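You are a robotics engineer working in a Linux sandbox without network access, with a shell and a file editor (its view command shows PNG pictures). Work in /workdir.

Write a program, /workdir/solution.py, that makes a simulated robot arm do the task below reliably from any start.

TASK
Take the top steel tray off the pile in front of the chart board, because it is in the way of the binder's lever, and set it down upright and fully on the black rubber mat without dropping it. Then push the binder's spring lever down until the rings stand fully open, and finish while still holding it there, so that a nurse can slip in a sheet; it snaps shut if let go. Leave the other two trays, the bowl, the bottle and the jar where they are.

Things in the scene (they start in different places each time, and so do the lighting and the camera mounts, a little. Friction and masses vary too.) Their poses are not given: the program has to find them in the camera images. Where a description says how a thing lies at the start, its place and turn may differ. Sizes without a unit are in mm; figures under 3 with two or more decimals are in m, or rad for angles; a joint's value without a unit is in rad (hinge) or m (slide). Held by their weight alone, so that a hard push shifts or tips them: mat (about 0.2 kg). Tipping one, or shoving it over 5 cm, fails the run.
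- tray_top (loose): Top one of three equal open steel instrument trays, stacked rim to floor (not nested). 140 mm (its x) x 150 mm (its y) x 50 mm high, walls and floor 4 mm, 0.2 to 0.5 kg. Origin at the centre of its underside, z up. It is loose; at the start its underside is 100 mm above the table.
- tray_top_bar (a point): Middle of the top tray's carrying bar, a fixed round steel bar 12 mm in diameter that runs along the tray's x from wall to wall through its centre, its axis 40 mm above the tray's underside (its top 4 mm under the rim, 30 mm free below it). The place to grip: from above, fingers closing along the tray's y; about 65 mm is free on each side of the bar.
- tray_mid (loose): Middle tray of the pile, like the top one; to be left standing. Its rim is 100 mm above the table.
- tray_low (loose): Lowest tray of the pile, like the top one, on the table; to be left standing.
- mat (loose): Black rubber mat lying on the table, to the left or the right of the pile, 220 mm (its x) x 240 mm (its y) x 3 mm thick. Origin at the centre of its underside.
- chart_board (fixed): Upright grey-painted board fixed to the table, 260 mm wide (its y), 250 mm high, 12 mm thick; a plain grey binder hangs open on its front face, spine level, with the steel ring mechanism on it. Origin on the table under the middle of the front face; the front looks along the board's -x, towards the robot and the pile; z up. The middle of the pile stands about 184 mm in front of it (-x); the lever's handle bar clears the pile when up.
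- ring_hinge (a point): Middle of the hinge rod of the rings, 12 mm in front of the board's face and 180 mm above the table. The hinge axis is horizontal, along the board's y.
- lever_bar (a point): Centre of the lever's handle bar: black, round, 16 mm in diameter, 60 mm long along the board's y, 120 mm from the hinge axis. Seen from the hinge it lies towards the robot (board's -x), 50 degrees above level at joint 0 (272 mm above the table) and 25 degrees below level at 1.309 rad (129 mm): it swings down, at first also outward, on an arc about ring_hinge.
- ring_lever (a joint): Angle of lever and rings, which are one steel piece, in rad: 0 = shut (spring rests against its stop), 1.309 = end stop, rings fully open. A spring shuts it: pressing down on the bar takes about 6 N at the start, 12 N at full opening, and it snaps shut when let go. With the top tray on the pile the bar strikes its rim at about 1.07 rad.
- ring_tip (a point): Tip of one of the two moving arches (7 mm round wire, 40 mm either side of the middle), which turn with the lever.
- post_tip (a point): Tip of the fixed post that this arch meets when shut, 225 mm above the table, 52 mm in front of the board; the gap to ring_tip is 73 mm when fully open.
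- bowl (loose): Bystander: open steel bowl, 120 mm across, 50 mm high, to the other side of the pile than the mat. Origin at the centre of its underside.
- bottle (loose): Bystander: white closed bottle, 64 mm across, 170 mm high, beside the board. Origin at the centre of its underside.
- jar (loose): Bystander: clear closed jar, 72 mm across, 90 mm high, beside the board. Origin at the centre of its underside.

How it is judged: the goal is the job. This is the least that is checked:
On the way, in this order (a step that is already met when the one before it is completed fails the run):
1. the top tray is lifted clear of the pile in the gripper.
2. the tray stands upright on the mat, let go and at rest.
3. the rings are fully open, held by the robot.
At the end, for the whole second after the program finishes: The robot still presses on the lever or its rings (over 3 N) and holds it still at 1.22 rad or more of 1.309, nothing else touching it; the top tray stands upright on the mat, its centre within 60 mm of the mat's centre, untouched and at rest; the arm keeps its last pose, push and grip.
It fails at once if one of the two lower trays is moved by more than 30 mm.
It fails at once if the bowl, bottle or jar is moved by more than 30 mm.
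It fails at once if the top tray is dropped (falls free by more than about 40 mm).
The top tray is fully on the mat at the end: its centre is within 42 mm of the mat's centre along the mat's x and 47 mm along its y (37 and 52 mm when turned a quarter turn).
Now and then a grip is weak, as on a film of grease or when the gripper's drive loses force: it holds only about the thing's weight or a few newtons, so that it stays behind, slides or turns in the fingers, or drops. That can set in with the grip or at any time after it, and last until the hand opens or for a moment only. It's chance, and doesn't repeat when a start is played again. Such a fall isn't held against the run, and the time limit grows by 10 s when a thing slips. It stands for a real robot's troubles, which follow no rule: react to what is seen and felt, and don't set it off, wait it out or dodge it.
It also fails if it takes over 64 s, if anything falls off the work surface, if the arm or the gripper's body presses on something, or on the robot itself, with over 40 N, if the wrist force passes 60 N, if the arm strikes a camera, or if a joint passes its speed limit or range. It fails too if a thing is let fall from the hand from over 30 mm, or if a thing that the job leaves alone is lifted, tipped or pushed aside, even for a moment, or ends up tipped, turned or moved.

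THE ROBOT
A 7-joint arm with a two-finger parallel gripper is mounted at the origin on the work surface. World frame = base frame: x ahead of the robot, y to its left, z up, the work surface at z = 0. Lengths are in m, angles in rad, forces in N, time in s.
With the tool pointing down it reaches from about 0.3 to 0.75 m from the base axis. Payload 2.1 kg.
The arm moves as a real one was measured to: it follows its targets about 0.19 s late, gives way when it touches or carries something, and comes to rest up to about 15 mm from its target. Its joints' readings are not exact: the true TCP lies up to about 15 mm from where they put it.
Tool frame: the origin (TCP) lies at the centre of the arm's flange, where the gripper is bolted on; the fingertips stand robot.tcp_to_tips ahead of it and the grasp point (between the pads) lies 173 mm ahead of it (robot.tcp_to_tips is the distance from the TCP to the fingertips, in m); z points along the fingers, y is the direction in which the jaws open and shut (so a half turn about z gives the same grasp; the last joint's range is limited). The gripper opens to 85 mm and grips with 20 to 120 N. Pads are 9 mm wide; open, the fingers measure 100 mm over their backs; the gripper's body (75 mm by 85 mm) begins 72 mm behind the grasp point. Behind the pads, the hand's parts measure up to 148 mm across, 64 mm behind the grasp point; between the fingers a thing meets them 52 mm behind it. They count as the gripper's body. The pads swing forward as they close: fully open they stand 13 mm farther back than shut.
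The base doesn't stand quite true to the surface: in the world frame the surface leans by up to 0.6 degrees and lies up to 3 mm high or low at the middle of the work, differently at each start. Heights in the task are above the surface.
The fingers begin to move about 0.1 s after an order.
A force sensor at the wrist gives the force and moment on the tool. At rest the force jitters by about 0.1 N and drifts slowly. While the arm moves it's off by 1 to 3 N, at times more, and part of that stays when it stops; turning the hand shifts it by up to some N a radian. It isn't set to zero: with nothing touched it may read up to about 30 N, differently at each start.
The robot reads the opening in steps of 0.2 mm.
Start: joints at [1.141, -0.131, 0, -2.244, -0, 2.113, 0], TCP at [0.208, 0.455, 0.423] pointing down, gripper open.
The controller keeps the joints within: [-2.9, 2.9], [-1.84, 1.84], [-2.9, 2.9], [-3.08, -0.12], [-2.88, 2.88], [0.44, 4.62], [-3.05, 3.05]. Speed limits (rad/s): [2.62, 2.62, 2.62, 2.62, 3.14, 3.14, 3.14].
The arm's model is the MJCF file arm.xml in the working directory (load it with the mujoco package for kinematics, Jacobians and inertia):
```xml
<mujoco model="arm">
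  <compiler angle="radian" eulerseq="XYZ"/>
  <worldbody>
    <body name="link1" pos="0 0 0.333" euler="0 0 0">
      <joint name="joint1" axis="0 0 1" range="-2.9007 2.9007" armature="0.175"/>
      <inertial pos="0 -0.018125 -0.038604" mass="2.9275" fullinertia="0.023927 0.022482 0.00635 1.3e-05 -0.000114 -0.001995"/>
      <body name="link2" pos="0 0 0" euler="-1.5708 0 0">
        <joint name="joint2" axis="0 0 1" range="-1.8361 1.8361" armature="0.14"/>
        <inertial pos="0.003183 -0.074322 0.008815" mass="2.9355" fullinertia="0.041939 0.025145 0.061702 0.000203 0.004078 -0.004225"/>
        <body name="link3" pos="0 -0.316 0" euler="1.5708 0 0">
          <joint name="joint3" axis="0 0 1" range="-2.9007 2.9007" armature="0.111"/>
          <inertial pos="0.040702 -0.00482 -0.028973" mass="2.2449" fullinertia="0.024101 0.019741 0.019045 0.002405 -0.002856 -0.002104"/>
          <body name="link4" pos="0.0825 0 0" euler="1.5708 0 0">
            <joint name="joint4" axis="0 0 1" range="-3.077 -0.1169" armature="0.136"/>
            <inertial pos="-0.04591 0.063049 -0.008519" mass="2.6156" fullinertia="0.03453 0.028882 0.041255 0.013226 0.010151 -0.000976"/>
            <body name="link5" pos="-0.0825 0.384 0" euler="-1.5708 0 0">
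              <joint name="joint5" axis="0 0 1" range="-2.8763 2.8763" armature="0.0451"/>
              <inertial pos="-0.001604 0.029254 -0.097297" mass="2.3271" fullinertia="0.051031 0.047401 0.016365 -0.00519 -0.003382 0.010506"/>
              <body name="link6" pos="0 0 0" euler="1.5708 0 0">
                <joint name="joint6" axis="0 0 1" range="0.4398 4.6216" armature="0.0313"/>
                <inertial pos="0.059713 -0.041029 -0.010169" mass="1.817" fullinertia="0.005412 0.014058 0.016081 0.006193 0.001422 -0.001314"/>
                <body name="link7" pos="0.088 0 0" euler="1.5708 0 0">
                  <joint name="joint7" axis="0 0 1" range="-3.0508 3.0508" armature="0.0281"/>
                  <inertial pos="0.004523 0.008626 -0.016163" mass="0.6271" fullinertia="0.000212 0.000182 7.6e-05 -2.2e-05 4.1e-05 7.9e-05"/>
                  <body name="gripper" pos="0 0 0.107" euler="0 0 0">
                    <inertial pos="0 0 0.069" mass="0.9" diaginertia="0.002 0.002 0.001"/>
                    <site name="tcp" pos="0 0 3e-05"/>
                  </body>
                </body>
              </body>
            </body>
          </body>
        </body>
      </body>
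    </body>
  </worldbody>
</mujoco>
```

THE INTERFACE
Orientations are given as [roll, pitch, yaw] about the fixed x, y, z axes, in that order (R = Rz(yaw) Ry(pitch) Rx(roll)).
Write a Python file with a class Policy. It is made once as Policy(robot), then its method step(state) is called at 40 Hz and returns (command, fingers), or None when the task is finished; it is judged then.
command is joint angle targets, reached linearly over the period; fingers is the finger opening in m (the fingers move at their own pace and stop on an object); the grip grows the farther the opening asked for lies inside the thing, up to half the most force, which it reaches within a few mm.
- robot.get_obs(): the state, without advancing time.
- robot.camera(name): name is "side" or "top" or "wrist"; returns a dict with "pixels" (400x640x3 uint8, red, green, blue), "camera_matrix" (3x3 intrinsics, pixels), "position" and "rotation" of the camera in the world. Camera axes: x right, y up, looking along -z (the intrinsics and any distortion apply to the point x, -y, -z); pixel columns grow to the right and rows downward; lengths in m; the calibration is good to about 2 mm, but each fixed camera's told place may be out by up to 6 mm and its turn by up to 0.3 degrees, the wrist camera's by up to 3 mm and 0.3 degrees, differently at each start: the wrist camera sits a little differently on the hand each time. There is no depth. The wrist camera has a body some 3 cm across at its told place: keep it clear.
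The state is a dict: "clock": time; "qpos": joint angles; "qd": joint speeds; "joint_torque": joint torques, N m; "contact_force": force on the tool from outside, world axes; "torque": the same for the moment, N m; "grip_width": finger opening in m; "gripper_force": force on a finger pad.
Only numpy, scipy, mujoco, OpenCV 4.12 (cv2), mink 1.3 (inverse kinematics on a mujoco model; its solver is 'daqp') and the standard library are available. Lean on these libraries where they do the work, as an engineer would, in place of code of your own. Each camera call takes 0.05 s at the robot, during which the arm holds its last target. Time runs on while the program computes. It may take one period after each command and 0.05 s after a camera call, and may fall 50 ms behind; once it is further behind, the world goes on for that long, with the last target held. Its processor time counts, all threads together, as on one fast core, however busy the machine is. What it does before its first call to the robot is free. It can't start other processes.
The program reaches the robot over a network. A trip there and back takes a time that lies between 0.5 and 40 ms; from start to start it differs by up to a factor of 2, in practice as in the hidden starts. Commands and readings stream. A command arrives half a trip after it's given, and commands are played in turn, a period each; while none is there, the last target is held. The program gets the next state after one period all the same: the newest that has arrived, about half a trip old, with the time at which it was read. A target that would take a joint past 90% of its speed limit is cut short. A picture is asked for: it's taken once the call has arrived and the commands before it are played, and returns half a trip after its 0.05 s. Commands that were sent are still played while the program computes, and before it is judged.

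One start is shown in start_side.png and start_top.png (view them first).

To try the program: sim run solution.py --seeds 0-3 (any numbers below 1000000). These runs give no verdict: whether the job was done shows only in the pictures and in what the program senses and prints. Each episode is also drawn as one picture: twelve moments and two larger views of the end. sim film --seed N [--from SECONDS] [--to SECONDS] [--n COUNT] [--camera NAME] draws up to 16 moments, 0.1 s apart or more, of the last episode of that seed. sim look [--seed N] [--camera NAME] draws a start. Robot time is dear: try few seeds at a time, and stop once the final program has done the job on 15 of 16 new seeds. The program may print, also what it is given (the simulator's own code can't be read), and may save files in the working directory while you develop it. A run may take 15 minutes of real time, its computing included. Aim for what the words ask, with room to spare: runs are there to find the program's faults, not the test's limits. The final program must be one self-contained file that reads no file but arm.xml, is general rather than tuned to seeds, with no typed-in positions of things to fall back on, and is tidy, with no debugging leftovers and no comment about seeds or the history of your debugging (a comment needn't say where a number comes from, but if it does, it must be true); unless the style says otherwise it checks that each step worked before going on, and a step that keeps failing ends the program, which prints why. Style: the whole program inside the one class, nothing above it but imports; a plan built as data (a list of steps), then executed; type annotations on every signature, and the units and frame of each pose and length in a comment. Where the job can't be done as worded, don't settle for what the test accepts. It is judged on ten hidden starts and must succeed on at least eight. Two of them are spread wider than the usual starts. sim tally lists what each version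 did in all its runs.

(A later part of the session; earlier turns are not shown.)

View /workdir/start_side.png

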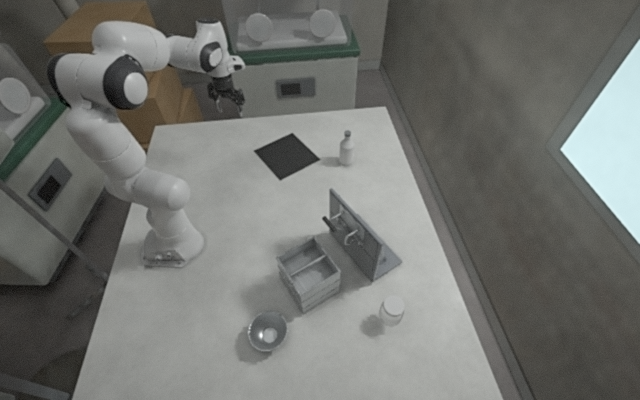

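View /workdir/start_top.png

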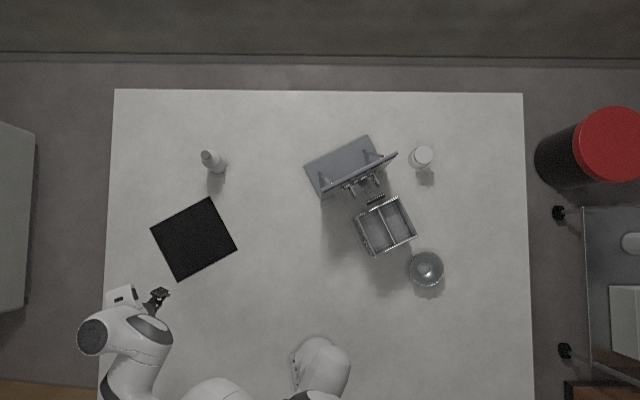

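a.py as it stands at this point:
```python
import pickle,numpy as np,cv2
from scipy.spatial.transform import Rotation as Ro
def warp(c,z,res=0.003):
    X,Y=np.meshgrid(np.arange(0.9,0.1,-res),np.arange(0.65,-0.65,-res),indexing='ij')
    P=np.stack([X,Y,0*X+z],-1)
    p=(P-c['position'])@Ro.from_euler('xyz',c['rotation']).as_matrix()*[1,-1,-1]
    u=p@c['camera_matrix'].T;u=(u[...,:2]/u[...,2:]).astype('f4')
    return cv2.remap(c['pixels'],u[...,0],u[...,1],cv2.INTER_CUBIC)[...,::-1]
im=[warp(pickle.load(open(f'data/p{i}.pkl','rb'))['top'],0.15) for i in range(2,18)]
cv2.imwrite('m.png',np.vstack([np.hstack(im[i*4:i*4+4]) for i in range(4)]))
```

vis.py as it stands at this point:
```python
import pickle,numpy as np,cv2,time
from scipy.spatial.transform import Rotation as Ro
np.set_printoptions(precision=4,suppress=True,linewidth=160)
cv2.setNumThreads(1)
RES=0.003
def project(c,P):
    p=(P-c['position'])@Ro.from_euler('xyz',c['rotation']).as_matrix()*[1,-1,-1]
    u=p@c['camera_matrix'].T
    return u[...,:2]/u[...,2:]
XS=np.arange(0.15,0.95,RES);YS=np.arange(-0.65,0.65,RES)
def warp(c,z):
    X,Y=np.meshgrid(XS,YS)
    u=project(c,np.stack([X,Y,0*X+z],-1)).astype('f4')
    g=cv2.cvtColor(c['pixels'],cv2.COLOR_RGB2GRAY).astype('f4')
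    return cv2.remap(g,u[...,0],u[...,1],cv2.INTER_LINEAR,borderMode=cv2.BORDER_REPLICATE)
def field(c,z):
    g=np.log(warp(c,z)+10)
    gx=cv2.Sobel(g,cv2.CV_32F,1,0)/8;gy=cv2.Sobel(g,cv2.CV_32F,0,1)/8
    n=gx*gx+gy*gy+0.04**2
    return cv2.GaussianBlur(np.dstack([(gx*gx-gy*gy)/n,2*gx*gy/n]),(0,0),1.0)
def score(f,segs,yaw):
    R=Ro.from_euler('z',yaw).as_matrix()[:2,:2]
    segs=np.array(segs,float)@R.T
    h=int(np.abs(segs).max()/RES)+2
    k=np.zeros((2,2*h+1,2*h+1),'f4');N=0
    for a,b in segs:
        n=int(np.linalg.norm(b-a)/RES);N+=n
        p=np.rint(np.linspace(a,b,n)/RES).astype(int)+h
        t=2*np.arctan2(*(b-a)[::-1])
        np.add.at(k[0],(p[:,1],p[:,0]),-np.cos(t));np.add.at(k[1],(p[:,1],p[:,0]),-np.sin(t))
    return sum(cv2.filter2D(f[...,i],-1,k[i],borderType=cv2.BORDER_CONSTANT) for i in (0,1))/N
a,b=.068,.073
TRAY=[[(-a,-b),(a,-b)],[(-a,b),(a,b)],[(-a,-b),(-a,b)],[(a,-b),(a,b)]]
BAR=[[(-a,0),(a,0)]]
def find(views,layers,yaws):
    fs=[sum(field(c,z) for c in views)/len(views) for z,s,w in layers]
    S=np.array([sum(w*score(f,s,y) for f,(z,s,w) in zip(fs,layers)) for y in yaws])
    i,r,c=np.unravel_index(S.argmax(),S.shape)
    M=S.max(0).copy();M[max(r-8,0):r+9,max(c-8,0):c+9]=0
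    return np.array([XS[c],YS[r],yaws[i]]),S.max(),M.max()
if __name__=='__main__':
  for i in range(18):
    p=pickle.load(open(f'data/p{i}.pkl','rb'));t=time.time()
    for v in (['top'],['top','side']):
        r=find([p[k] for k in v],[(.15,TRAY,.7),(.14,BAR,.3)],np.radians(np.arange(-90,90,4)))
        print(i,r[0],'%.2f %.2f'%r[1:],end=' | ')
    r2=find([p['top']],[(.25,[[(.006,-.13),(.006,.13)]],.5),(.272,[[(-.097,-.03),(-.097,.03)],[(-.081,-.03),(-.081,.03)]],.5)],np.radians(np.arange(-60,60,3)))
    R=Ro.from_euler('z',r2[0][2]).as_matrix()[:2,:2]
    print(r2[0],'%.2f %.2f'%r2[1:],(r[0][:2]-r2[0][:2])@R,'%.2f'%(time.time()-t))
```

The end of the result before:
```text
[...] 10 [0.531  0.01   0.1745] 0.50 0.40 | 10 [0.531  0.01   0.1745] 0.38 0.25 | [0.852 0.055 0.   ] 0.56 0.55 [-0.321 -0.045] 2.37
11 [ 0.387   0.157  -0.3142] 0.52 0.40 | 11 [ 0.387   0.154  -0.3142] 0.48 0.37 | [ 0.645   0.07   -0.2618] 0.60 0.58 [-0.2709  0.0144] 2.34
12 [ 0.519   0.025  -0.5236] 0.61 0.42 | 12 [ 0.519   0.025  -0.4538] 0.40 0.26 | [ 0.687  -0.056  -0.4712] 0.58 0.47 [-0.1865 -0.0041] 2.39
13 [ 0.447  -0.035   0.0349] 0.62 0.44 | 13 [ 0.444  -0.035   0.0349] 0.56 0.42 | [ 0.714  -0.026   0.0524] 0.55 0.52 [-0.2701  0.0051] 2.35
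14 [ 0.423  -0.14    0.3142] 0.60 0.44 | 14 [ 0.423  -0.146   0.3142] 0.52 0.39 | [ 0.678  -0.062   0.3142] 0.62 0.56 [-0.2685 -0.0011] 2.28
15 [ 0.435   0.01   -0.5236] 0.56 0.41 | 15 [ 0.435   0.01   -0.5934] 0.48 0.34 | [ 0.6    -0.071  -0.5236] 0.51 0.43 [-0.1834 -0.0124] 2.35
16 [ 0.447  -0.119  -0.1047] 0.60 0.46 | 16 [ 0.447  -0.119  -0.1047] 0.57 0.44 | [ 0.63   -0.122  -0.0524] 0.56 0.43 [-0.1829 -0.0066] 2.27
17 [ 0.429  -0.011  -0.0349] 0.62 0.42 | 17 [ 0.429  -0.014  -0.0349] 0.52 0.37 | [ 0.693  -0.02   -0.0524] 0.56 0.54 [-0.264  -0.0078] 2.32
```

```bash
cd /workdir; cat > mk.py <<'E'
src=open('vis.py').read().split("if __name__")[0]
open('explore.py','w').write(src+'''
import mujoco,mink
class Policy:
    def __init__(s,robot):
        s.r=robot;s.m=mujoco.MjModel.from_xml_path('arm.xml');s.cfg=mink.Configuration(s.m);s.d=mujoco.MjData(s.m)
        s.task=mink.FrameTask('tcp','site',1.,1.,lm_damping=1e-3);s.post=mink.PostureTask(s.m,cost=[0,0,.05,0,0,0,0]);s.post.set_target(np.zeros(7))
        s.g=s.run();s.log=[];s.pics={};s.f=0.085
    def fk(s,q):
        s.d.qpos[:]=q;mujoco.mj_kinematics(s.m,s.d);R=s.d.site_xmat[0].reshape(3,3)
        return np.r_[s.d.site_xpos[0]+R[:,2]*.1914,np.arctan2(R[1,0],R[0,0])]
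    def ik(s,p):
        s.task.set_target(mink.SE3.from_rotation_and_translation(mink.SO3.from_rpy_radians(np.pi,0,p[3]),p[:3]+[0,0,.1914]))
        for _ in range(2): s.cfg.integrate_inplace(mink.solve_ik(s.cfg,[s.task,s.post],1.,'daqp',damping=1e-6),1.)
        return s.cfg.q.copy()
    def step(s,st):
        s.st=st;q=next(s.g,None)
        if q is None:
            pickle.dump((s.log,s.pics),open('data/e%d.pkl'%(s.pics['top']['position'][0]*1e5),'wb'));return None
        s.log.append((st,q,s.p.copy(),s.fk(st['qpos'])));return q,s.f
    def move(s,p,T,w=1.):
        a=s.p.copy();n=int(T*40)
        for i in range(1,n+1):
            u=i/n;s.p=a+(p-a)*(10*u**3-15*u**4+6*u**5);yield s.ik(s.p)
        for i in range(int(w*40)): yield s.ik(s.p)
        print(s.st['clock'],s.p,(s.fk(s.st['qpos'])-s.p)*1e3,(s.st['qpos']-s.cfg.q)*1e3,s.st['contact_force'])
    def snap(s,n):
        s.pics[n]=s.r.camera('wrist');s.pics[n]['q']=s.st['qpos']
    def run(s):
        s.cfg.update(s.st['qpos']);s.p=s.fk(s.st['qpos'])
        s.pics['top']=s.r.camera('top');s.pics['side']=s.r.camera('side')
        t,_,_=find([s.pics['top']],[(.15,TRAY,.7),(.14,BAR,.3)],np.radians(np.arange(-44,44,4)));s.pics['t']=t
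        def P(x,y,z,a=0): c,n=np.cos(t[2]),np.sin(t[2]);return np.array([t[0]+c*x-n*y,t[1]+n*x+c*y,z,t[2]+a])
        yield from s.move(s.p+[0,0,.09,0],.8,0)
        yield from s.move(P(0,0,.32),2.2);s.snap('a')
        yield from s.move(P(0,0,.21),1);s.snap('b')
        yield from s.move(P(0,0,.175),.6);s.snap('c')
        yield from s.move(P(0,0,.32),1,0)
        yield from s.move(P(.095,-.04,.32,-np.pi/2),1.5);s.snap('d')
        s.f=.01
        yield from s.move(P(.095,0,.31,-np.pi/2),.6);s.snap('e')
        yield from s.move(P(.1,0,.31,-np.pi/2),.3,.7)
        yield from s.move(P(.105,0,.31,-np.pi/2),.3,.7)
''')
E
python mk.py; sim run explore.py --seeds 2-3; cat > a.py <<'E'
import pickle,glob,cv2,numpy as np
rows=[]
for f in sorted(glob.glob('data/e*.pkl')):
    log,p=pickle.load(open(f,'rb'));rows+=[p[k]['pixels'][...,::-1] for k in 'abcde']+[p['top']['pixels'][...,::-1]]
cv2.imwrite('m.png',np.vstack([np.hstack(rows[i:i+3]) for i in range(0,len(rows),3)]))
E
python a.py
```

View /workdir/m.png

```text
seed 2: ran (16.9 s, 0.47 s of it while the program computed)
  peaks (forces smoothed over 0.04 s; joint_speed as a share of its limit): {'wrist_N': 1.47, 'joint_speed': 0.55}
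  printed:
    1.3833 [0.2086 0.455  0.3221 1.1409] [  2.1668   4.6957 -11.4693  -0.0389] [  0.0589   4.9566  -0.0936 -28.0777   0.0142  49.9506   0.0008] [-0.1062 -2.3581 -6.8246]
    4.5833 [ 0.495   0.085   0.32   -0.1396] [-1.33   -0.6222 -0.8274 13.4823] [ 11.3154  -7.6995 -12.3737 -11.1788  -0.0125   7.6221 -14.3223] [-0.3456 -1.8287 -6.3281]
    6.6417 [ 0.495   0.085   0.21   -0.1396] [ 0.3144 -0.4751  0.0642 12.7097] [ 10.9995  10.9768 -12.3714  15.9056   0.0279 -18.4074 -14.0581] [-0.395  -1.8594 -6.3201]
    8.3083 [ 0.495   0.085   0.175  -0.1396] [-0.3113 -0.6882  1.3034 12.5942] [ 10.9152   5.3959 -12.3726  13.0347   0.0103 -19.3815 -14.0554] [-0.517  -1.824  -6.6418]
    9.3667 [ 0.495   0.085   0.32   -0.1396] [ 5.664   0.363  -7.3389 12.6952] [ 10.9089   1.9493 -12.3868 -21.4758   0.0051  43.7967 -14.0704] [-0.2103 -1.4266 -4.8359]
    11.8667 [ 0.5835  0.0322  0.32   -1.7104] [ 1.6762 -0.754  -1.5896 13.2731] [ 10.8618 -11.1249 -12.3134 -22.2808   0.0135  29.2141 -14.6779] [-0.4761 -1.6258 -6.488 ]
    13.525 [ 0.5891  0.0718  0.31   -1.7104] [-1.8255 -0.1607 -0.9185 13.6403] [ -3.1635 -10.7154   3.2776 -17.4045  -0.0213  12.2857 -13.5294] [-0.5318 -1.8116 -6.5426]
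    14.5917 [ 0.594   0.0711  0.31   -1.7104] [-1.3883  0.7295 -0.9319 12.8649] [ -1.0165 -12.0682   2.5038 -20.0612   0.0124  16.8282 -11.3855] [-0.4842 -1.447  -6.5632]
    15.5917 [ 0.599   0.0704  0.31   -1.7104] [-0.5051  1.1404 -1.0427 11.2395] [  0.7467 -12.3966   1.2296 -21.7183   0.0076  21.6084  -9.256 ] [-0.719  -1.435  -6.3533]
seed 3: ran (16.92 s, 0.49 s of it while the program computed)
  peaks (forces smoothed over 0.04 s; joint_speed as a share of its limit): {'wrist_N': 1.46, 'joint_speed': 0.61}
  printed:
    1.4 [0.2086 0.4549 0.3221 1.1408] [  2.1717   4.6848 -11.4722  -0.0108] [  0.1342   4.9555  -0.1849 -28.0805   0.0082  49.9275  -0.04  ] [ 2.3249 -0.4326  1.0912]
    4.6 [ 0.471  -0.098   0.32    0.4189] [-1.9489  2.198  -0.8194 -7.429 ] [ 14.0208  -5.2433 -10.7762  -6.9168   0.0004  -0.2377  11.0192] [ 2.0735 -0.0754  0.0214]
    6.6583 [ 0.471  -0.098   0.21    0.4189] [ 0.5887  1.581   0.3181 -7.902 ] [ 13.7074  10.5611 -10.7795  15.4608  -0.0165 -17.9572  11.0185] [ 2.2145 -0.0051  0.0796]
    8.325 [ 0.471  -0.098   0.175   0.4189] [-0.0214  1.6418  1.4608 -8.043 ] [ 13.6558   5.0428 -10.7791  12.7166   0.0147 -18.9674  11.0147] [ 2.1929 -0.2126 -0.0653]
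    9.3833 [ 0.471  -0.098   0.32    0.4189] [ 6.1861  0.3447 -7.4835 -7.8027] [ 13.6148   2.9911 -10.7722 -20.9479   0.0128  44.474   11.0238] [ 1.0497 -0.3697  1.2662]
    11.8833 [ 0.5741 -0.0959  0.32   -1.1519] [ 1.8474 -2.5663 -1.2681 12.302 ] [ -5.65   -11.2097   1.8483 -22.0187  -0.0219  31.0579 -16.1957] [ 1.9074 -0.2623 -0.1614]
    13.55 [ 0.5578 -0.0594  0.31   -1.1519] [ 6.5968 -0.2472 -0.3934 13.8878] [ -3.231   24.6242   4.0176  30.0843   0.017  -10.1042 -13.1123] [ 2.0006 -0.2055 -0.0928]
    14.6083 [ 0.5624 -0.0573  0.31   -1.1519] [ 2.0209 -2.2953 -0.4081 12.1361] [ -7.6822  11.2765   4.0157  13.8247   0.0027  -7.2298 -15.8094] [ 2.064  -0.1308 -0.1334]
    15.6083 [ 0.5669 -0.0553  0.31   -1.1519] [-2.3163 -2.1678 -0.3991 11.9665] [ -8.2091  -2.17     4.0137  -2.6531  -0.0115  -4.1728 -16.1642] [ 1.9417 -0.3425 -0.0745]
seed 2 drawn, picture: /workdir/pics/film_20_2.png
seed 3 drawn, picture: /workdir/pics/film_20_3.png
2 run
```

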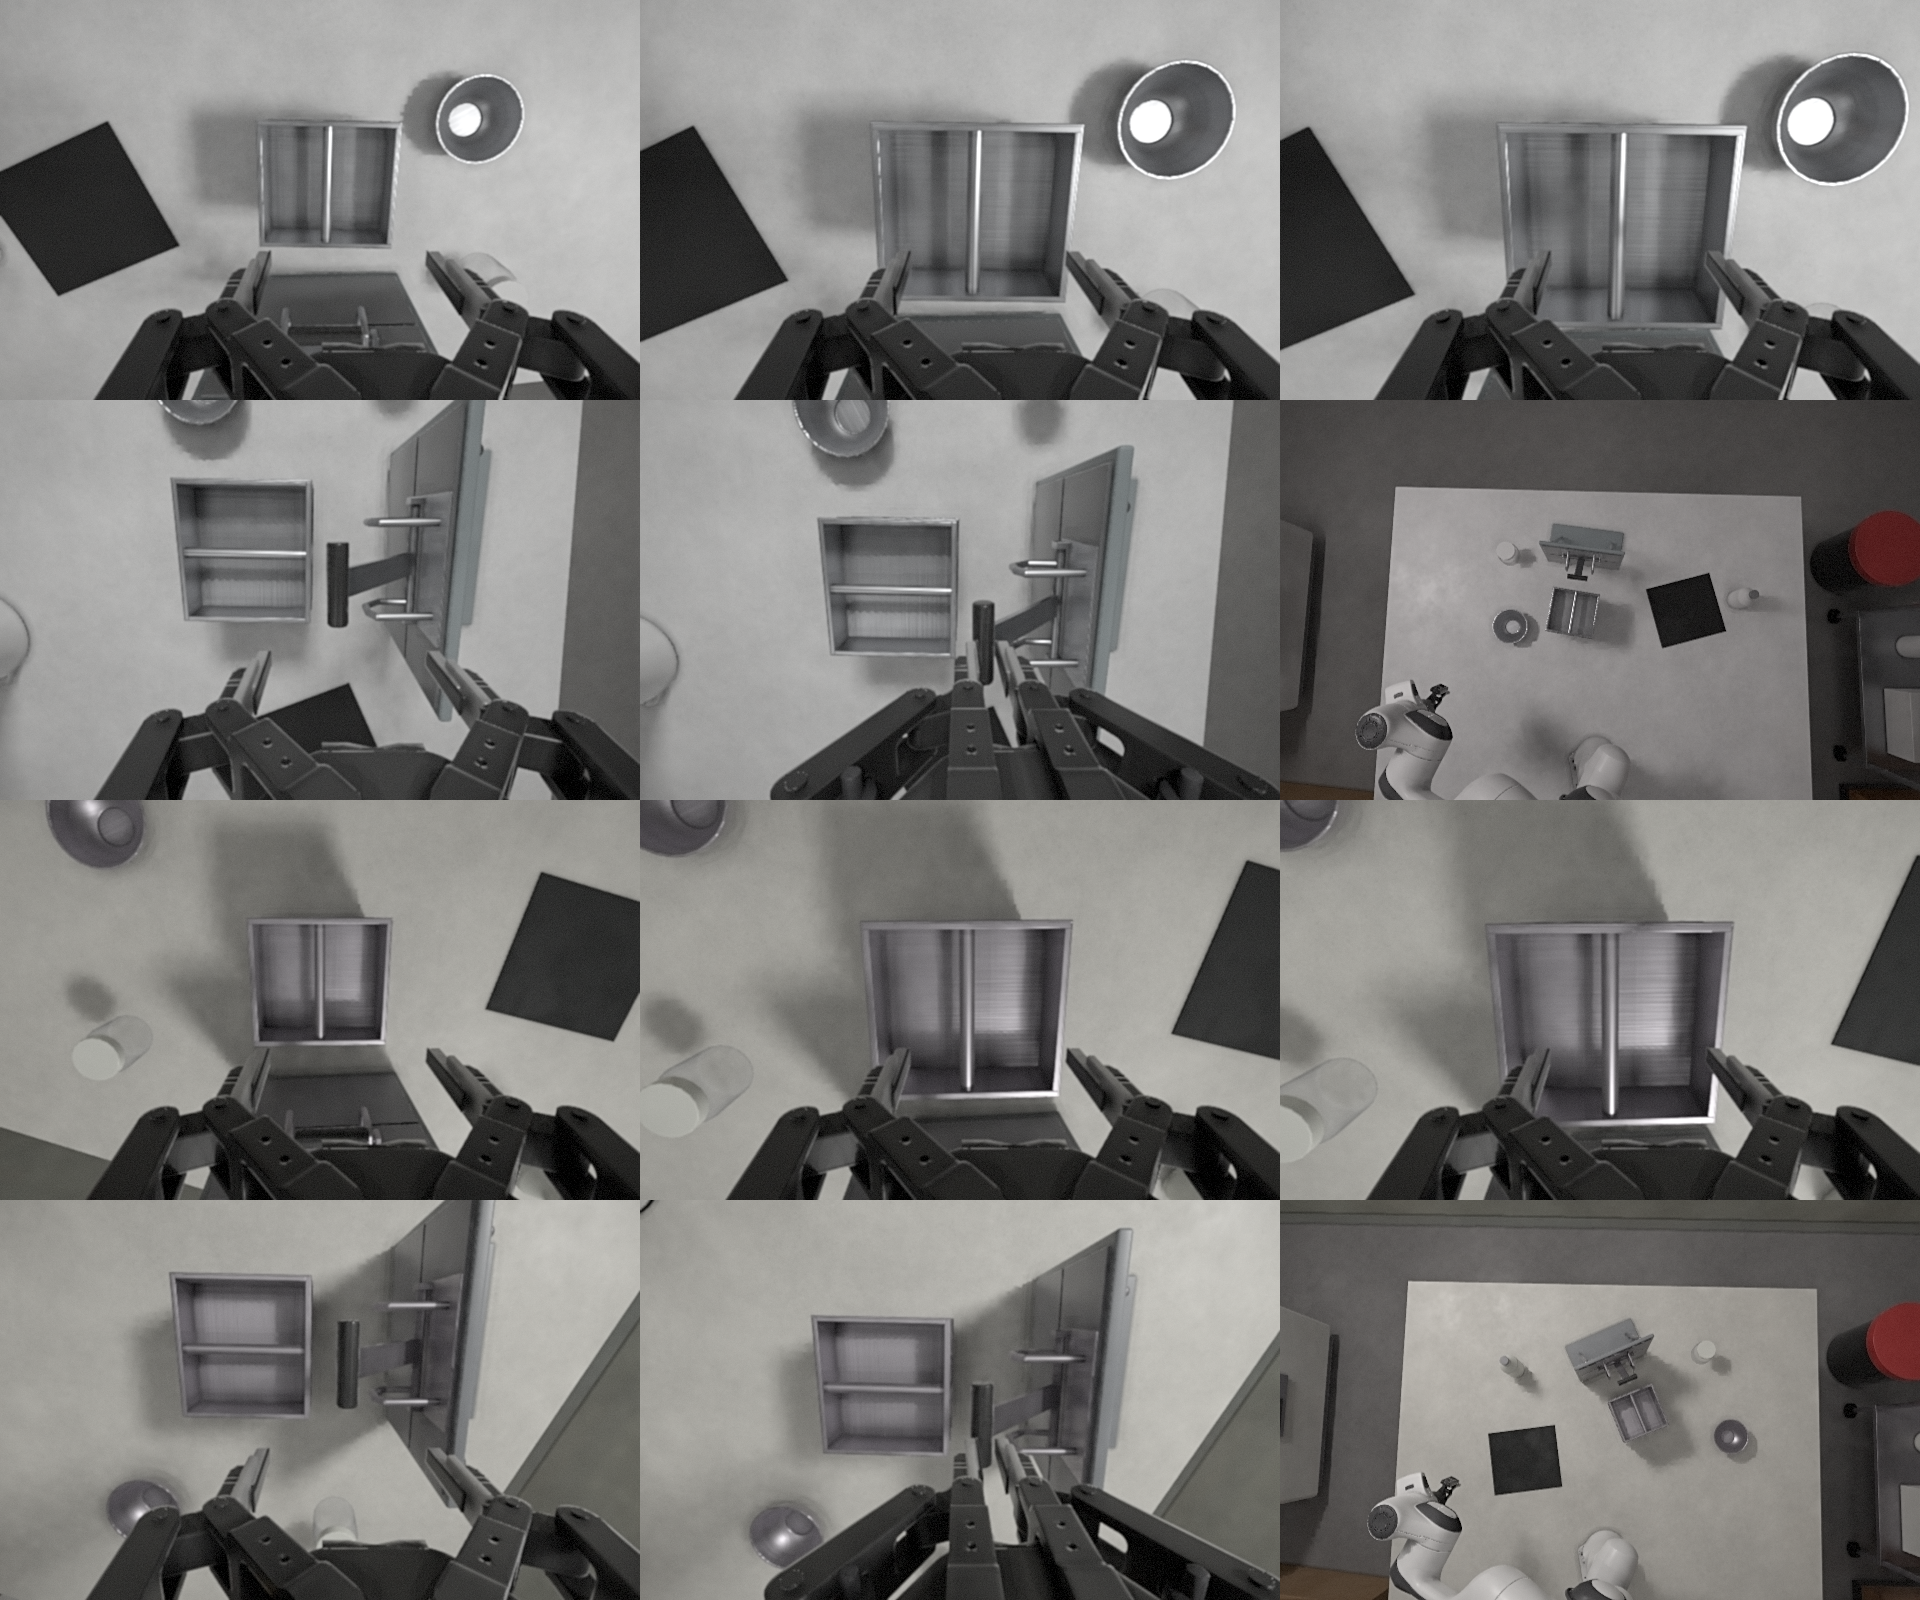

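```bash
cd /workdir; python -c "import matplotlib; print(matplotlib.__version__)"; cat > a.py <<'E'
import pickle,glob,cv2,numpy as np
np.set_printoptions(precision=1,suppress=True,linewidth=180)
f=sorted(glob.glob('data/e*.pkl'))[0]
log,p=pickle.load(open(f,'rb'))
P=np.array([l[2] for l in log]);M=np.array([l[3] for l in log]);F=np.array([l[0]['contact_force'] for l in log])
for d in range(0,12):
  for a in (1,.4,.25,.17):
    X=P.copy()
    for i in range(1,len(X)): X[i]=X[i-1]+a*(P[max(i-d,0)]-X[i-1])
    print('%.1f'%(1e3*np.sqrt(((X-M)[:,:3]**2).sum(1).mean())),end=' ')
  print(d)
for i in range(0,len(log),6): print('%.2f'%log[i][0]['clock'],P[i]*1e3,(M[i]-P[max(i-8,0)])*1e3,F[i]-F[0],'%.4f'%log[i][0]['grip_width'])
a=[cv2.resize(pickle.load(open(f,'rb'))[1][k]['pixels'][y:y+230,200:520,::-1],None,fx=3,fy=3,interpolation=cv2.INTER_CUBIC) for f in sorted(glob.glob('data/e*.pkl')) for k,y in (('b',100),('d',80))]
cv2.imwrite('m.png',np.vstack([np.hstack(a[:2]),np.hstack(a[2:])]))
E
python a.py
```

View /workdir/m.png

```text
27.8 23.4 19.0 14.1 0
24.9 20.5 16.2 11.4 1
22.0 17.6 13.4 9.0 2
19.1 14.7 10.7 7.1 3
16.2 12.0 8.3 6.1 4
13.3 9.3 6.3 6.5 5
10.6 7.0 5.5 8.1 6
8.1 5.5 6.2 10.3 7
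6.1 5.5 8.1 12.9 8
5.2 7.0 10.6 15.6 9
6.1 9.3 13.3 18.4 10
8.1 12.0 16.1 21.2 11
0.00 [ 208.6  455.   232.2 1140.9] [ 0.  0. -0.  0.] [0. 0. 0.] 0.0854
0.73 [ 208.6  455.   238.7 1140.9] [ 0. -0. -0. -0.] [ 0.  -0.  -0.1] 0.0850
0.88 [ 208.6  455.   261.7 1140.9] [ 0.4  0.8 -1.7 -0. ] [ 0.4 -0.6 -0.2] 0.0850
1.03 [ 208.6  455.   292.6 1140.9] [ 1.6  3.4 -8.9 -0. ] [ 0.2 -0.1 -0.8] 0.0850
1.18 [ 208.6  455.   315.5 1140.9] [  2.    4.2 -12.1  -0. ] [-1.1 -1.  -1.1] 0.0850
1.33 [ 208.6  455.   322.1 1140.9] [ 2.2  4.7 -7.4 -0.1] [ 0.2 -1.  -0.8] 0.0850
1.48 [ 209.1  454.3  322.1 1138.8] [ 2.2  4.8 -0.3 -0. ] [ 0.5 -0.4  0.1] 0.0850
1.63 [ 213.2  449.   322.1 1120.4] [2.2 4.8 1.5 0.2] [-0.  -0.2 -0.4] 0.0850
1.78 [ 223.7  435.4  322.  1073.3] [2.  6.1 1.3 5.5] [-0.5  0.4 -0.6] 0.0850
1.93 [241.8 412.1 321.9 992.6] [ 3.2 10.2  0.5 13.4] [-2.1  0.6 -0.2] 0.0850
2.08 [267.1 379.4 321.7 879.3] [ 5.1 14.1 -1.1 19.3] [ 0.1  1.  -0.4] 0.0850
2.23 [298.4 339.  321.5 739.4] [ 7.2 15.7 -1.4 24.7] [-1.   1.6 -0.8] 0.0850
2.38 [333.5 293.6 321.2 582.2] [ 9.  15.2 -0.5 29.7] [-2.5 -0.  -0.1] 0.0850
2.53 [370.  246.4 320.9 419. ] [ 9.9 13.1  0.5 33.9] [-0.1 -0.1  0.9] 0.0850
2.68 [405.2 201.  320.7 261.9] [ 9.   9.8  1.  36.9] [-1.5 -0.5 -0.9] 0.0850
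2.83 [436.5 160.6 320.4 122. ] [ 5.3  5.5  1.1 38.4] [-0.8  1.  -1.5] 0.0850
2.98 [461.8 127.9 320.2   8.7] [-2.5  0.4  0.6 38. ] [ 0.2 -1.   0.1] 0.0850
3.13 [479.9 104.5 320.1 -72. ] [-7.2 -1.9  1.  35.9] [ 0.6 -1.   0.9] 0.0850
3.28 [ 490.4   90.9  320.  -119.1] [-7.8 -2.6  0.9 32.2] [ 0.5 -1.1 -1.1] 0.0850
3.43 [ 494.5   85.6  320.  -137.5] [-6.1 -2.9 -0.1 27.1] [-0.1 -0.   0.2] 0.0850
3.58 [ 495.    85.   320.  -139.6] [-3.7 -3.  -1.1 21.4] [ 0.5 -0.5  0.3] 0.0850
3.73 [ 495.    85.   320.  -139.6] [-1.8 -2.4 -1.5 16.3] [-0.2 -0.6 -0.1] 0.0850
3.88 [ 495.    85.   320.  -139.6] [-1.4 -1.2 -1.1 14.2] [-0.4  0.1  0.3] 0.0850
4.03 [ 495.    85.   320.  -139.6] [-1.3 -0.6 -0.8 13.7] [-0.1 -0.2  0.1] 0.0850
4.18 [ 495.    85.   320.  -139.6] [-1.3 -0.6 -0.8 13.5] [-0.2 -0.2  0.2] 0.0850
4.33 [ 495.    85.   320.  -139.6] [-1.3 -0.6 -0.8 13.5] [-0.2 -0.3  0.2] 0.0850
4.48 [ 495.    85.   320.  -139.6] [-1.3 -0.6 -0.8 13.5] [-0.2 -0.3  0.2] 0.0850
4.69 [ 495.    85.   319.6 -139.6] [-1.3 -0.6 -0.8 13.5] [-0.1 -0.2  0.2] 0.0850
4.84 [ 495.    85.   311.3 -139.6] [-1.3 -0.6 -0.8 13.5] [-0.2 -0.1  0.2] 0.0850
4.99 [ 495.    85.   289.7 -139.6] [-1.4 -0.6  2.2 13.3] [-0.6 -0.5 -0.1] 0.0850
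5.14 [ 495.    85.   259.9 -139.6] [ 0.3 -0.4  8.6 13.2] [-0.9 -0.9  0.8] 0.0850
5.29 [ 495.    85.   231.7 -139.6] [ 2.4 -0.  10.4 13. ] [-0.4  0.5 -0.7] 0.0850
5.44 [ 495.    85.   214.5 -139.6] [ 2.3 -0.   7.7 13. ] [-0.7  0.2 -0.1] 0.0850
5.59 [ 495.    85.   210.  -139.6] [ 1.  -0.3  3.5 12.9] [-1.2  1.1 -0.6] 0.0850
5.74 [ 495.    85.   210.  -139.6] [-0.1 -0.5  0.3 12.8] [ 0.2 -0.6 -0.6] 0.0850
5.89 [ 495.    85.   210.  -139.6] [ 0.1 -0.5 -0.  12.7] [-0.1 -0.5  0.4] 0.0850
6.04 [ 495.    85.   210.  -139.6] [ 0.3 -0.5  0.  12.7] [-0.2 -0.1  0.3] 0.0850
6.19 [ 495.    85.   210.  -139.6] [ 0.3 -0.5  0.1 12.7] [-0.3 -0.2  0.3] 0.0850
6.34 [ 495.    85.   210.  -139.6] [ 0.3 -0.5  0.1 12.7] [-0.2 -0.2  0.2] 0.0850
6.49 [ 495.    85.   210.  -139.6] [ 0.3 -0.5  0.1 12.7] [-0.2 -0.2  0.3] 0.0850
6.64 [ 495.    85.   210.  -139.6] [ 0.3 -0.5  0.1 12.7] [-0.2 -0.2  0.3] 0.0850
6.86 [ 495.    85.   204.7 -139.6] [ 0.3 -0.5  0.1 12.7] [-0.2 -0.2  0.3] 0.0850
7.01 [ 495.    85.   189.8 -139.6] [ 0.9 -0.4  2.  12.7] [ 0.1 -0.2  0.7] 0.0850
7.16 [ 495.    85.   177.3 -139.6] [ 1.3 -0.3  7.7 12.7] [ 0.6 -0.3  1.4] 0.0850
7.31 [ 495.    85.   175.  -139.6] [ 0.4 -0.5  8.1 12.7] [-0.3 -0.4  0. ] 0.0850
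7.46 [ 495.    85.   175.  -139.6] [-0.6 -0.7  3.  12.6] [ 0.  -0.5 -0.7] 0.0850
7.61 [ 495.    85.   175.  -139.6] [-0.5 -0.7  1.2 12.6] [-0.2 -0.3  0.6] 0.0850
7.76 [ 495.    85.   175.  -139.6] [-0.3 -0.7  1.3 12.6] [-0.5 -0.3  0. ] 0.0850
7.91 [ 495.    85.   175.  -139.6] [-0.3 -0.7  1.3 12.6] [-0.4 -0.2 -0. ] 0.0850
8.06 [ 495.    85.   175.  -139.6] [-0.3 -0.7  1.3 12.6] [-0.3 -0.3  0. ] 0.0850
8.21 [ 495.    85.   175.  -139.6] [-0.3 -0.7  1.3 12.6] [-0.4 -0.3 -0.1] 0.0850
8.42 [ 495.    85.   175.5 -139.6] [-0.3 -0.7  1.3 12.6] [-0.3 -0.3 -0. ] 0.0850
8.57 [ 495.    85.   186.4 -139.6] [-0.3 -0.7  1.3 12.6] [-0.3 -0.3 -0. ] 0.0850
8.72 [ 495.    85.   214.9 -139.6] [ 0.8 -0.5 -3.  12.6] [-0.2 -0.3 -1.7] 0.0850
8.87 [ 495.    85.   254.3 -139.6] [  4.8   0.2 -11.7  12.6] [-0.4 -0.4 -1.1] 0.0850
9.02 [ 495.    85.   291.3 -139.6] [  6.2   0.5 -15.   12.7] [-1.4 -0.3 -0.8] 0.0850
9.17 [ 495.    85.   314.1 -139.6] [  6.5   0.6 -10.5  12.7] [ 0.6 -1.9 -0.6] 0.0850
9.32 [ 495.    85.   320.  -139.6] [ 5.8  0.4 -3.4 12.7] [-0.2 -0.7  1.4] 0.0850
9.47 [ 495.5   84.7  320.  -147.6] [ 5.8  0.4  1.1 12.7] [ 0.  -0.2  1.1] 0.0850
9.62 [ 499.1   82.6  320.  -211.8] [ 5.6  0.4  1.3 10.2] [-0.4 -0.3 -0.2] 0.0850
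9.77 [ 507.5   77.5  320.  -362.3] [3.6 0.5 0.3 9.6] [-0.3 -0.4 -0.5] 0.0850
9.92 [ 520.6   69.7  320.  -593.7] [-0.2  0.4 -0.4 19.5] [-1.2 -0.7  0. ] 0.0850
10.07 [ 536.5   60.2  320.  -876. ] [-2.7  0.4  0.1 36. ] [-0.9 -0.6  2.1] 0.0850
10.22 [  552.8    50.5   320.  -1166. ] [-3.8  0.3  0.5 53.2] [-0.5 -0.8  0.4] 0.0850
10.37 [  567.1    42.    320.  -1418.5] [-4.2  0.2  0.1 66.1] [-0.5 -1.2  0.3] 0.0850
10.52 [  577.2    35.9   320.  -1598.1] [-4.  -0.1 -0.6 71.1] [ 0.6  0.6 -0.3] 0.0850
10.67 [  582.3    32.9   320.  -1689.6] [-3.  -0.4 -1.4 66.8] [ 0.4  0.1 -1.2] 0.0850
10.82 [  583.5    32.2   320.  -1710.4] [-1.2 -0.7 -2.1 53.8] [-0.1 -0.8  0.5] 0.0850
10.97 [  583.5    32.2   320.  -1710.4] [ 0.6 -0.8 -2.4 35. ] [-0.1  0.2 -0.1] 0.0850
11.12 [  583.5    32.2   320.  -1710.4] [ 1.6 -0.8 -2.2 19.7] [-0.6  0.1  0.1] 0.0850
11.27 [  583.5    32.2   320.  -1710.4] [ 1.7 -0.8 -1.7 15. ] [-0.3  0.   0.1] 0.0850
11.42 [  583.5    32.2   320.  -1710.4] [ 1.7 -0.8 -1.6 13.7] [-0.3  0.   0.1] 0.0850
11.57 [  583.5    32.2   320.  -1710.4] [ 1.7 -0.8 -1.6 13.4] [-0.4 -0.1  0.1] 0.0850
11.72 [  583.5    32.2   320.  -1710.4] [ 1.7 -0.8 -1.6 13.3] [-0.3 -0.   0.2] 0.0850
11.87 [  583.5    32.2   320.  -1710.4] [ 1.7 -0.8 -1.6 13.3] [-0.3 -0.   0.1] 0.0850
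12.07 [  584.4    38.2   318.5 -1710.4] [ 1.7 -0.7 -1.5 13.2] [-0.3 -0.1 -0.1] 0.0803
12.22 [  586.7    55.1   314.2 -1710.4] [ 1.2 -1.6 -1.2 12.3] [ 0.4 -1.1  0.1] 0.0579
12.38 [  588.7    69.2   310.6 -1710.4] [-0.8 -6.2  0.1 11. ] [-0.4 -0.5 -0.1] 0.0354
12.53 [  589.1    71.8   310.  -1710.4] [-2.9 -6.   0.4 12.5] [ 0.2 -0.6 -0.6] 0.0129
12.68 [  589.1    71.8   310.  -1710.4] [-3.3 -1.1 -1.2 14.1] [-0.4  0.5  0.2] 0.0100
12.82 [  589.1    71.8   310.  -1710.4] [-2.5 -0.2 -1.8 13.6] [-0.2 -0.   0.2] 0.0100
12.97 [  589.1    71.8   310.  -1710.4] [-2.  -0.2 -1.2 13.6] [-0.3 -0.2  0.1] 0.0100
13.12 [  589.1    71.8   310.  -1710.4] [-1.8 -0.1 -0.9 13.6] [-0.3  0.   0.1] 0.0100
13.28 [  589.1    71.8   310.  -1710.4] [-1.8 -0.2 -0.9 13.6] [-0.3 -0.   0.1] 0.0100
13.43 [  589.1    71.8   310.  -1710.4] [-1.8 -0.2 -0.9 13.6] [-0.4 -0.2  0.1] 0.0100
13.64 [  589.6    71.7   310.  -1710.4] [-1.8 -0.2 -0.9 13.6] [-0.3 -0.1  0. ] 0.0100
13.79 [  593.5    71.2   310.  -1710.4] [-1.8 -0.2 -0.9 13.6] [-0.5 -0.4 -0.1] 0.0100
13.94 [  594.     71.1   310.  -1710.4] [-3.3  0.4 -0.4 13.5] [-0.2  0.2  0.1] 0.0100
14.09 [  594.     71.1   310.  -1710.4] [-2.7  0.7 -0.5 13. ] [ 0.1 -0.2 -0. ] 0.0100
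14.24 [  594.     71.1   310.  -1710.4] [-1.7  0.7 -1.  12.9] [-0.3  0.1 -0.1] 0.0100
14.39 [  594.     71.1   310.  -1710.4] [-1.5  0.7 -1.1 12.9] [-0.2 -0.  -0.1] 0.0100
14.54 [  594.     71.1   310.  -1710.4] [-1.4  0.7 -1.  12.8] [-0.5  0.  -0.1] 0.0100
14.69 [  595.7    70.8   310.  -1710.4] [-1.4  0.7 -0.9 12.9] [-0.2  0.1 -0. ] 0.0100
14.84 [  599.     70.4   310.  -1710.4] [-1.4  0.8 -0.7 12.7] [-0.6  0.1 -0.2] 0.0100
14.99 [  599.     70.4   310.  -1710.4] [-2.8  1.2 -0.4 11.9] [-0.7 -0.1  0.1] 0.0100
15.14 [  599.     70.4   310.  -1710.4] [-1.4  1.1 -0.9 11.3] [-0.4  0.2  0.2] 0.0100
15.29 [  599.     70.4   310.  -1710.4] [-0.7  1.1 -1.2 11.2] [-0.6  0.1  0.1] 0.0100
15.44 [  599.     70.4   310.  -1710.4] [-0.6  1.1 -1.2 11.3] [-0.4  0.2  0.2] 0.0100
Traceback (most recent call last):
  File "<string>", line 1, in <module>
    import matplotlib; print(matplotlib.__version__)
    ^^^^^^^^^^^^^^^^^
ModuleNotFoundError: No module named 'matplotlib'
```

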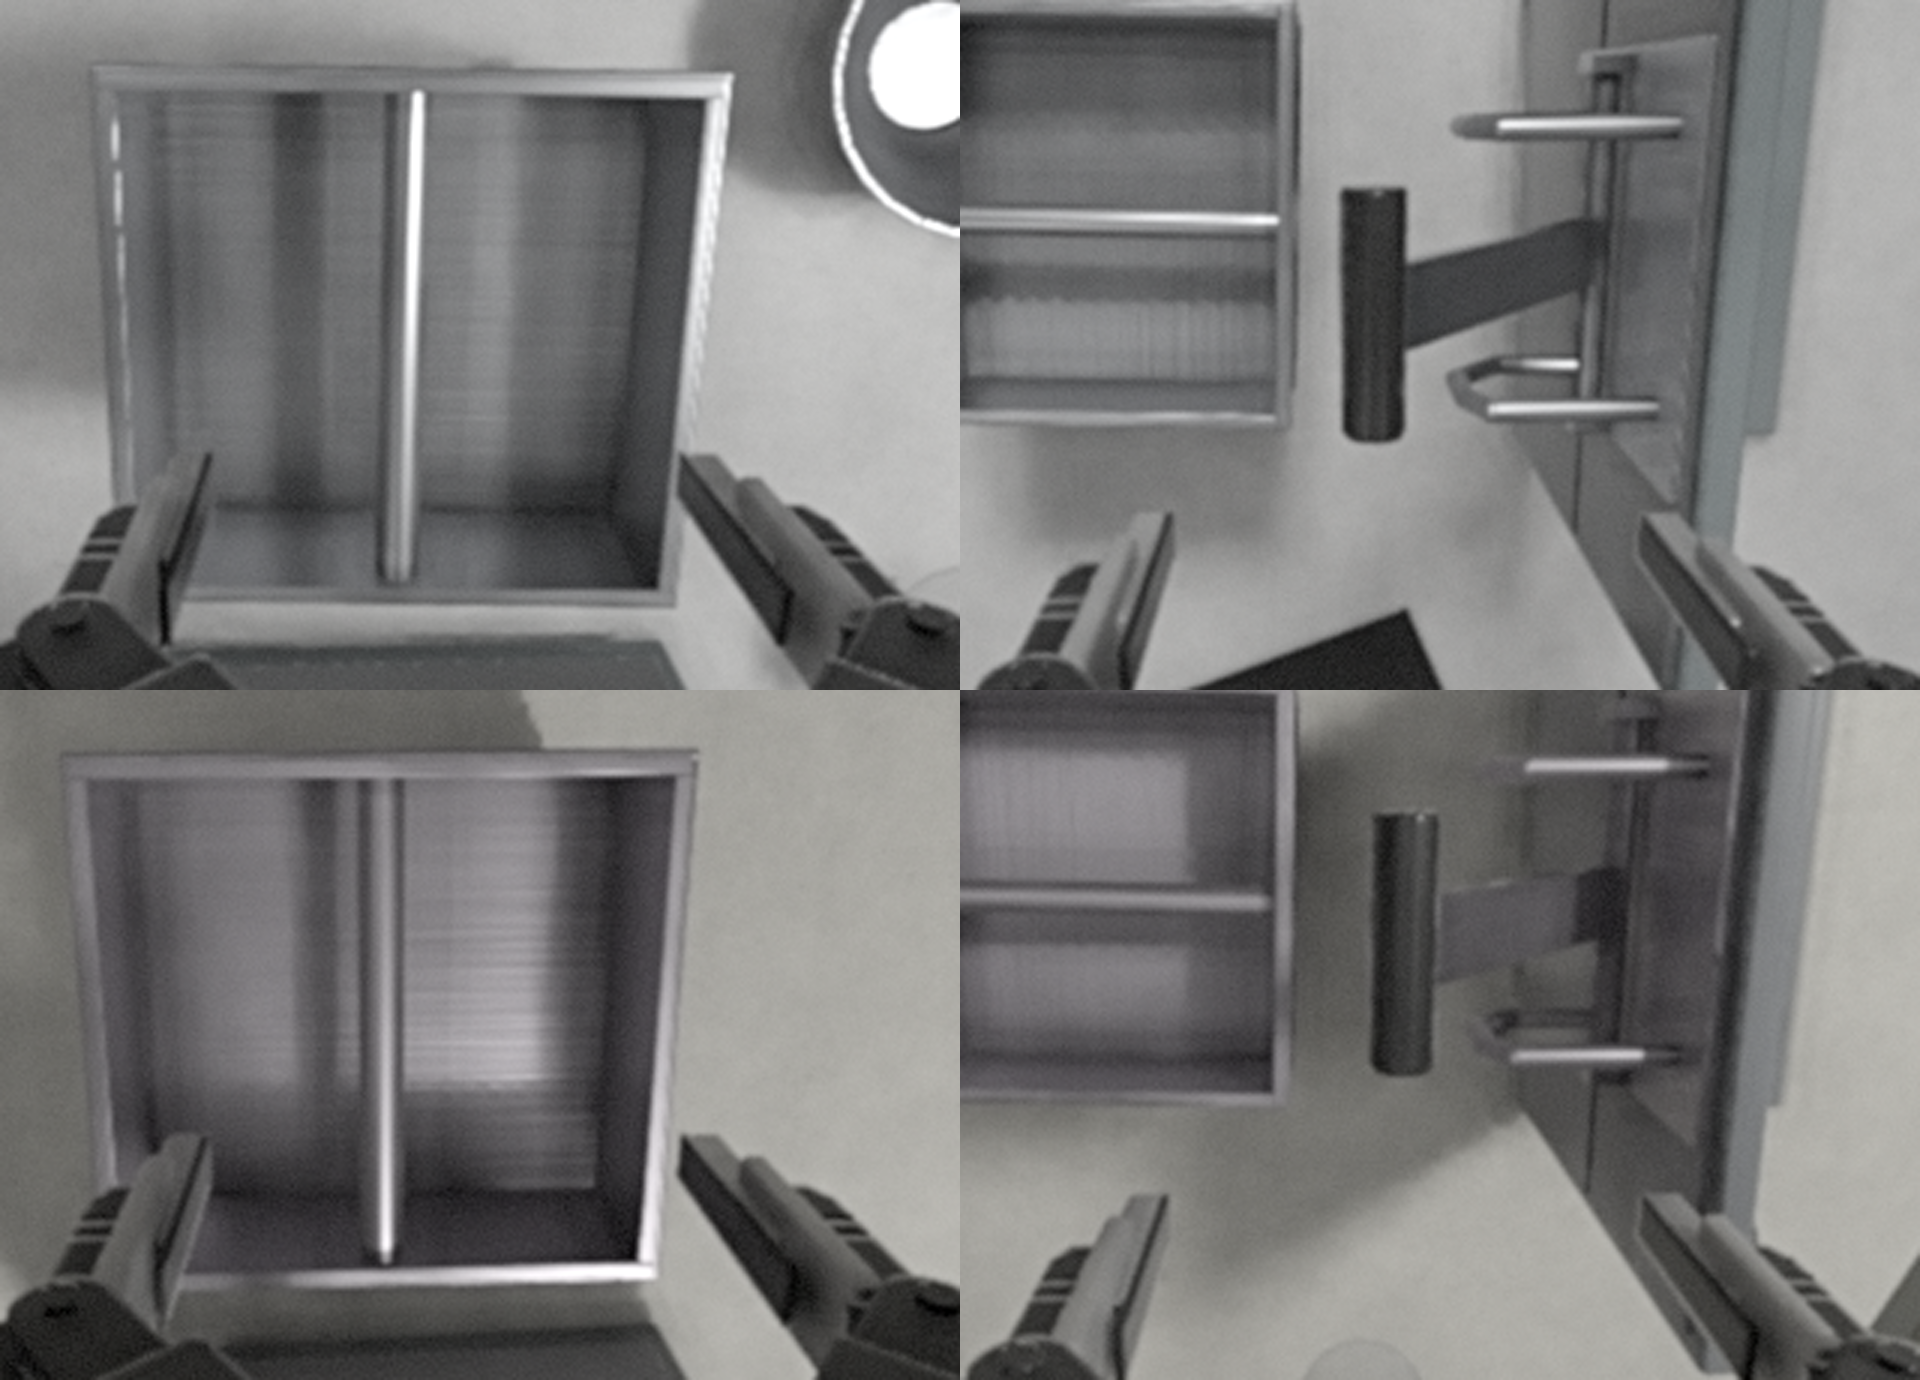

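```bash
cd /workdir; python -c "import scipy;print(scipy.__version__)"; cat > a.py <<'E'
from vis import *
def blob(c,z):
    g=np.log(warp(c,z)+10);g=cv2.GaussianBlur(g,(0,0),1.0)
    inner=cv2.dilate(g,cv2.getStructuringElement(cv2.MORPH_ELLIPSE,(5,5)))
    k=np.zeros((17,17),'u1');cv2.circle(k,(8,8),8,1,1)
    return cv2.erode(g,k)-inner
ims=[]
for i in range(18):
    p=pickle.load(open(f'data/p{i}.pkl','rb'))
    a=blob(p['top'],.165);b=blob(p['side'],.165)
    out=[]
    for S in (a,):
      S=S.copy()
      for k in range(3):
        r,c=np.unravel_index(S.argmax(),S.shape);out.append((XS[c],YS[r],S[r,c],b[max(r-4,0):r+5,max(c-4,0):c+5].max()));S[max(r-8,0):r+9,max(c-8,0):c+9]=-1
    print(i,np.array(out).round(2).tolist())
E
python a.py
```

```text
1.16.1
0 [[0.23, 0.58, 0.19, -0.35], [0.71, -0.26, 0.13, -0.3], [0.22, 0.63, 0.1, 0.1]]
1 [[0.16, 0.58, 0.17, -0.02], [0.63, -0.33, 0.13, 0.07], [0.45, -0.07, 0.12, -0.24]]
2 [[0.56, -0.49, 0.19, 0.05], [0.71, -0.05, 0.04, -0.15], [0.43, 0.06, 0.04, -0.24]]
3 [[0.22, 0.62, 0.2, -0.46], [0.63, -0.03, 0.18, -0.2], [0.62, 0.32, 0.06, 0.17]]
4 [[0.24, 0.57, 0.33, -0.03], [0.22, 0.62, 0.21, -0.23], [0.45, 0.03, 0.07, -0.24]]
5 [[0.17, 0.57, 0.34, -0.02], [0.24, 0.57, 0.22, -0.02], [0.61, -0.25, 0.2, -0.31]]
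6 [[0.15, 0.57, 0.39, -0.06], [0.22, 0.57, 0.29, -0.11], [0.21, 0.62, 0.2, -0.37]]
7 [[0.23, 0.62, 0.28, -0.3], [0.24, 0.57, 0.16, -0.03], [0.65, 0.16, 0.09, -0.13]]
8 [[0.23, 0.56, 0.22, -0.19], [0.22, 0.61, 0.17, -0.19], [0.57, 0.1, 0.11, -0.05]]
9 [[0.17, 0.57, 0.14, -0.01], [0.25, 0.57, 0.09, -0.01], [0.58, -0.31, 0.04, -0.0]]
10 [[0.15, 0.57, 0.12, -0.01], [0.49, -0.06, 0.08, -0.04], [0.65, -0.31, 0.06, 0.06]]
11 [[0.23, 0.57, 0.36, -0.07], [0.22, 0.61, 0.14, -0.16], [0.55, -0.44, 0.1, 0.03]]
12 [[0.24, 0.57, 0.28, -0.02], [0.23, 0.61, 0.17, -0.53], [0.76, 0.28, 0.12, 0.2]]
13 [[0.63, -0.27, 0.11, 0.0], [0.5, 0.03, 0.06, -0.16], [0.68, 0.16, 0.04, -0.04]]
14 [[0.23, 0.57, 0.3, -0.31], [0.21, 0.51, 0.27, -0.09], [0.21, 0.62, 0.27, -0.05]]
15 [[0.24, 0.57, 0.25, -0.04], [0.22, 0.63, 0.2, -0.15], [0.59, -0.33, 0.05, -0.19]]
16 [[0.24, 0.57, 0.3, -0.04], [0.22, 0.61, 0.09, -0.3], [0.5, -0.1, 0.08, -0.0]]
17 [[0.15, 0.57, 0.22, -0.01], [0.61, 0.27, 0.05, -0.1], [0.38, 0.05, 0.05, -0.22]]
```

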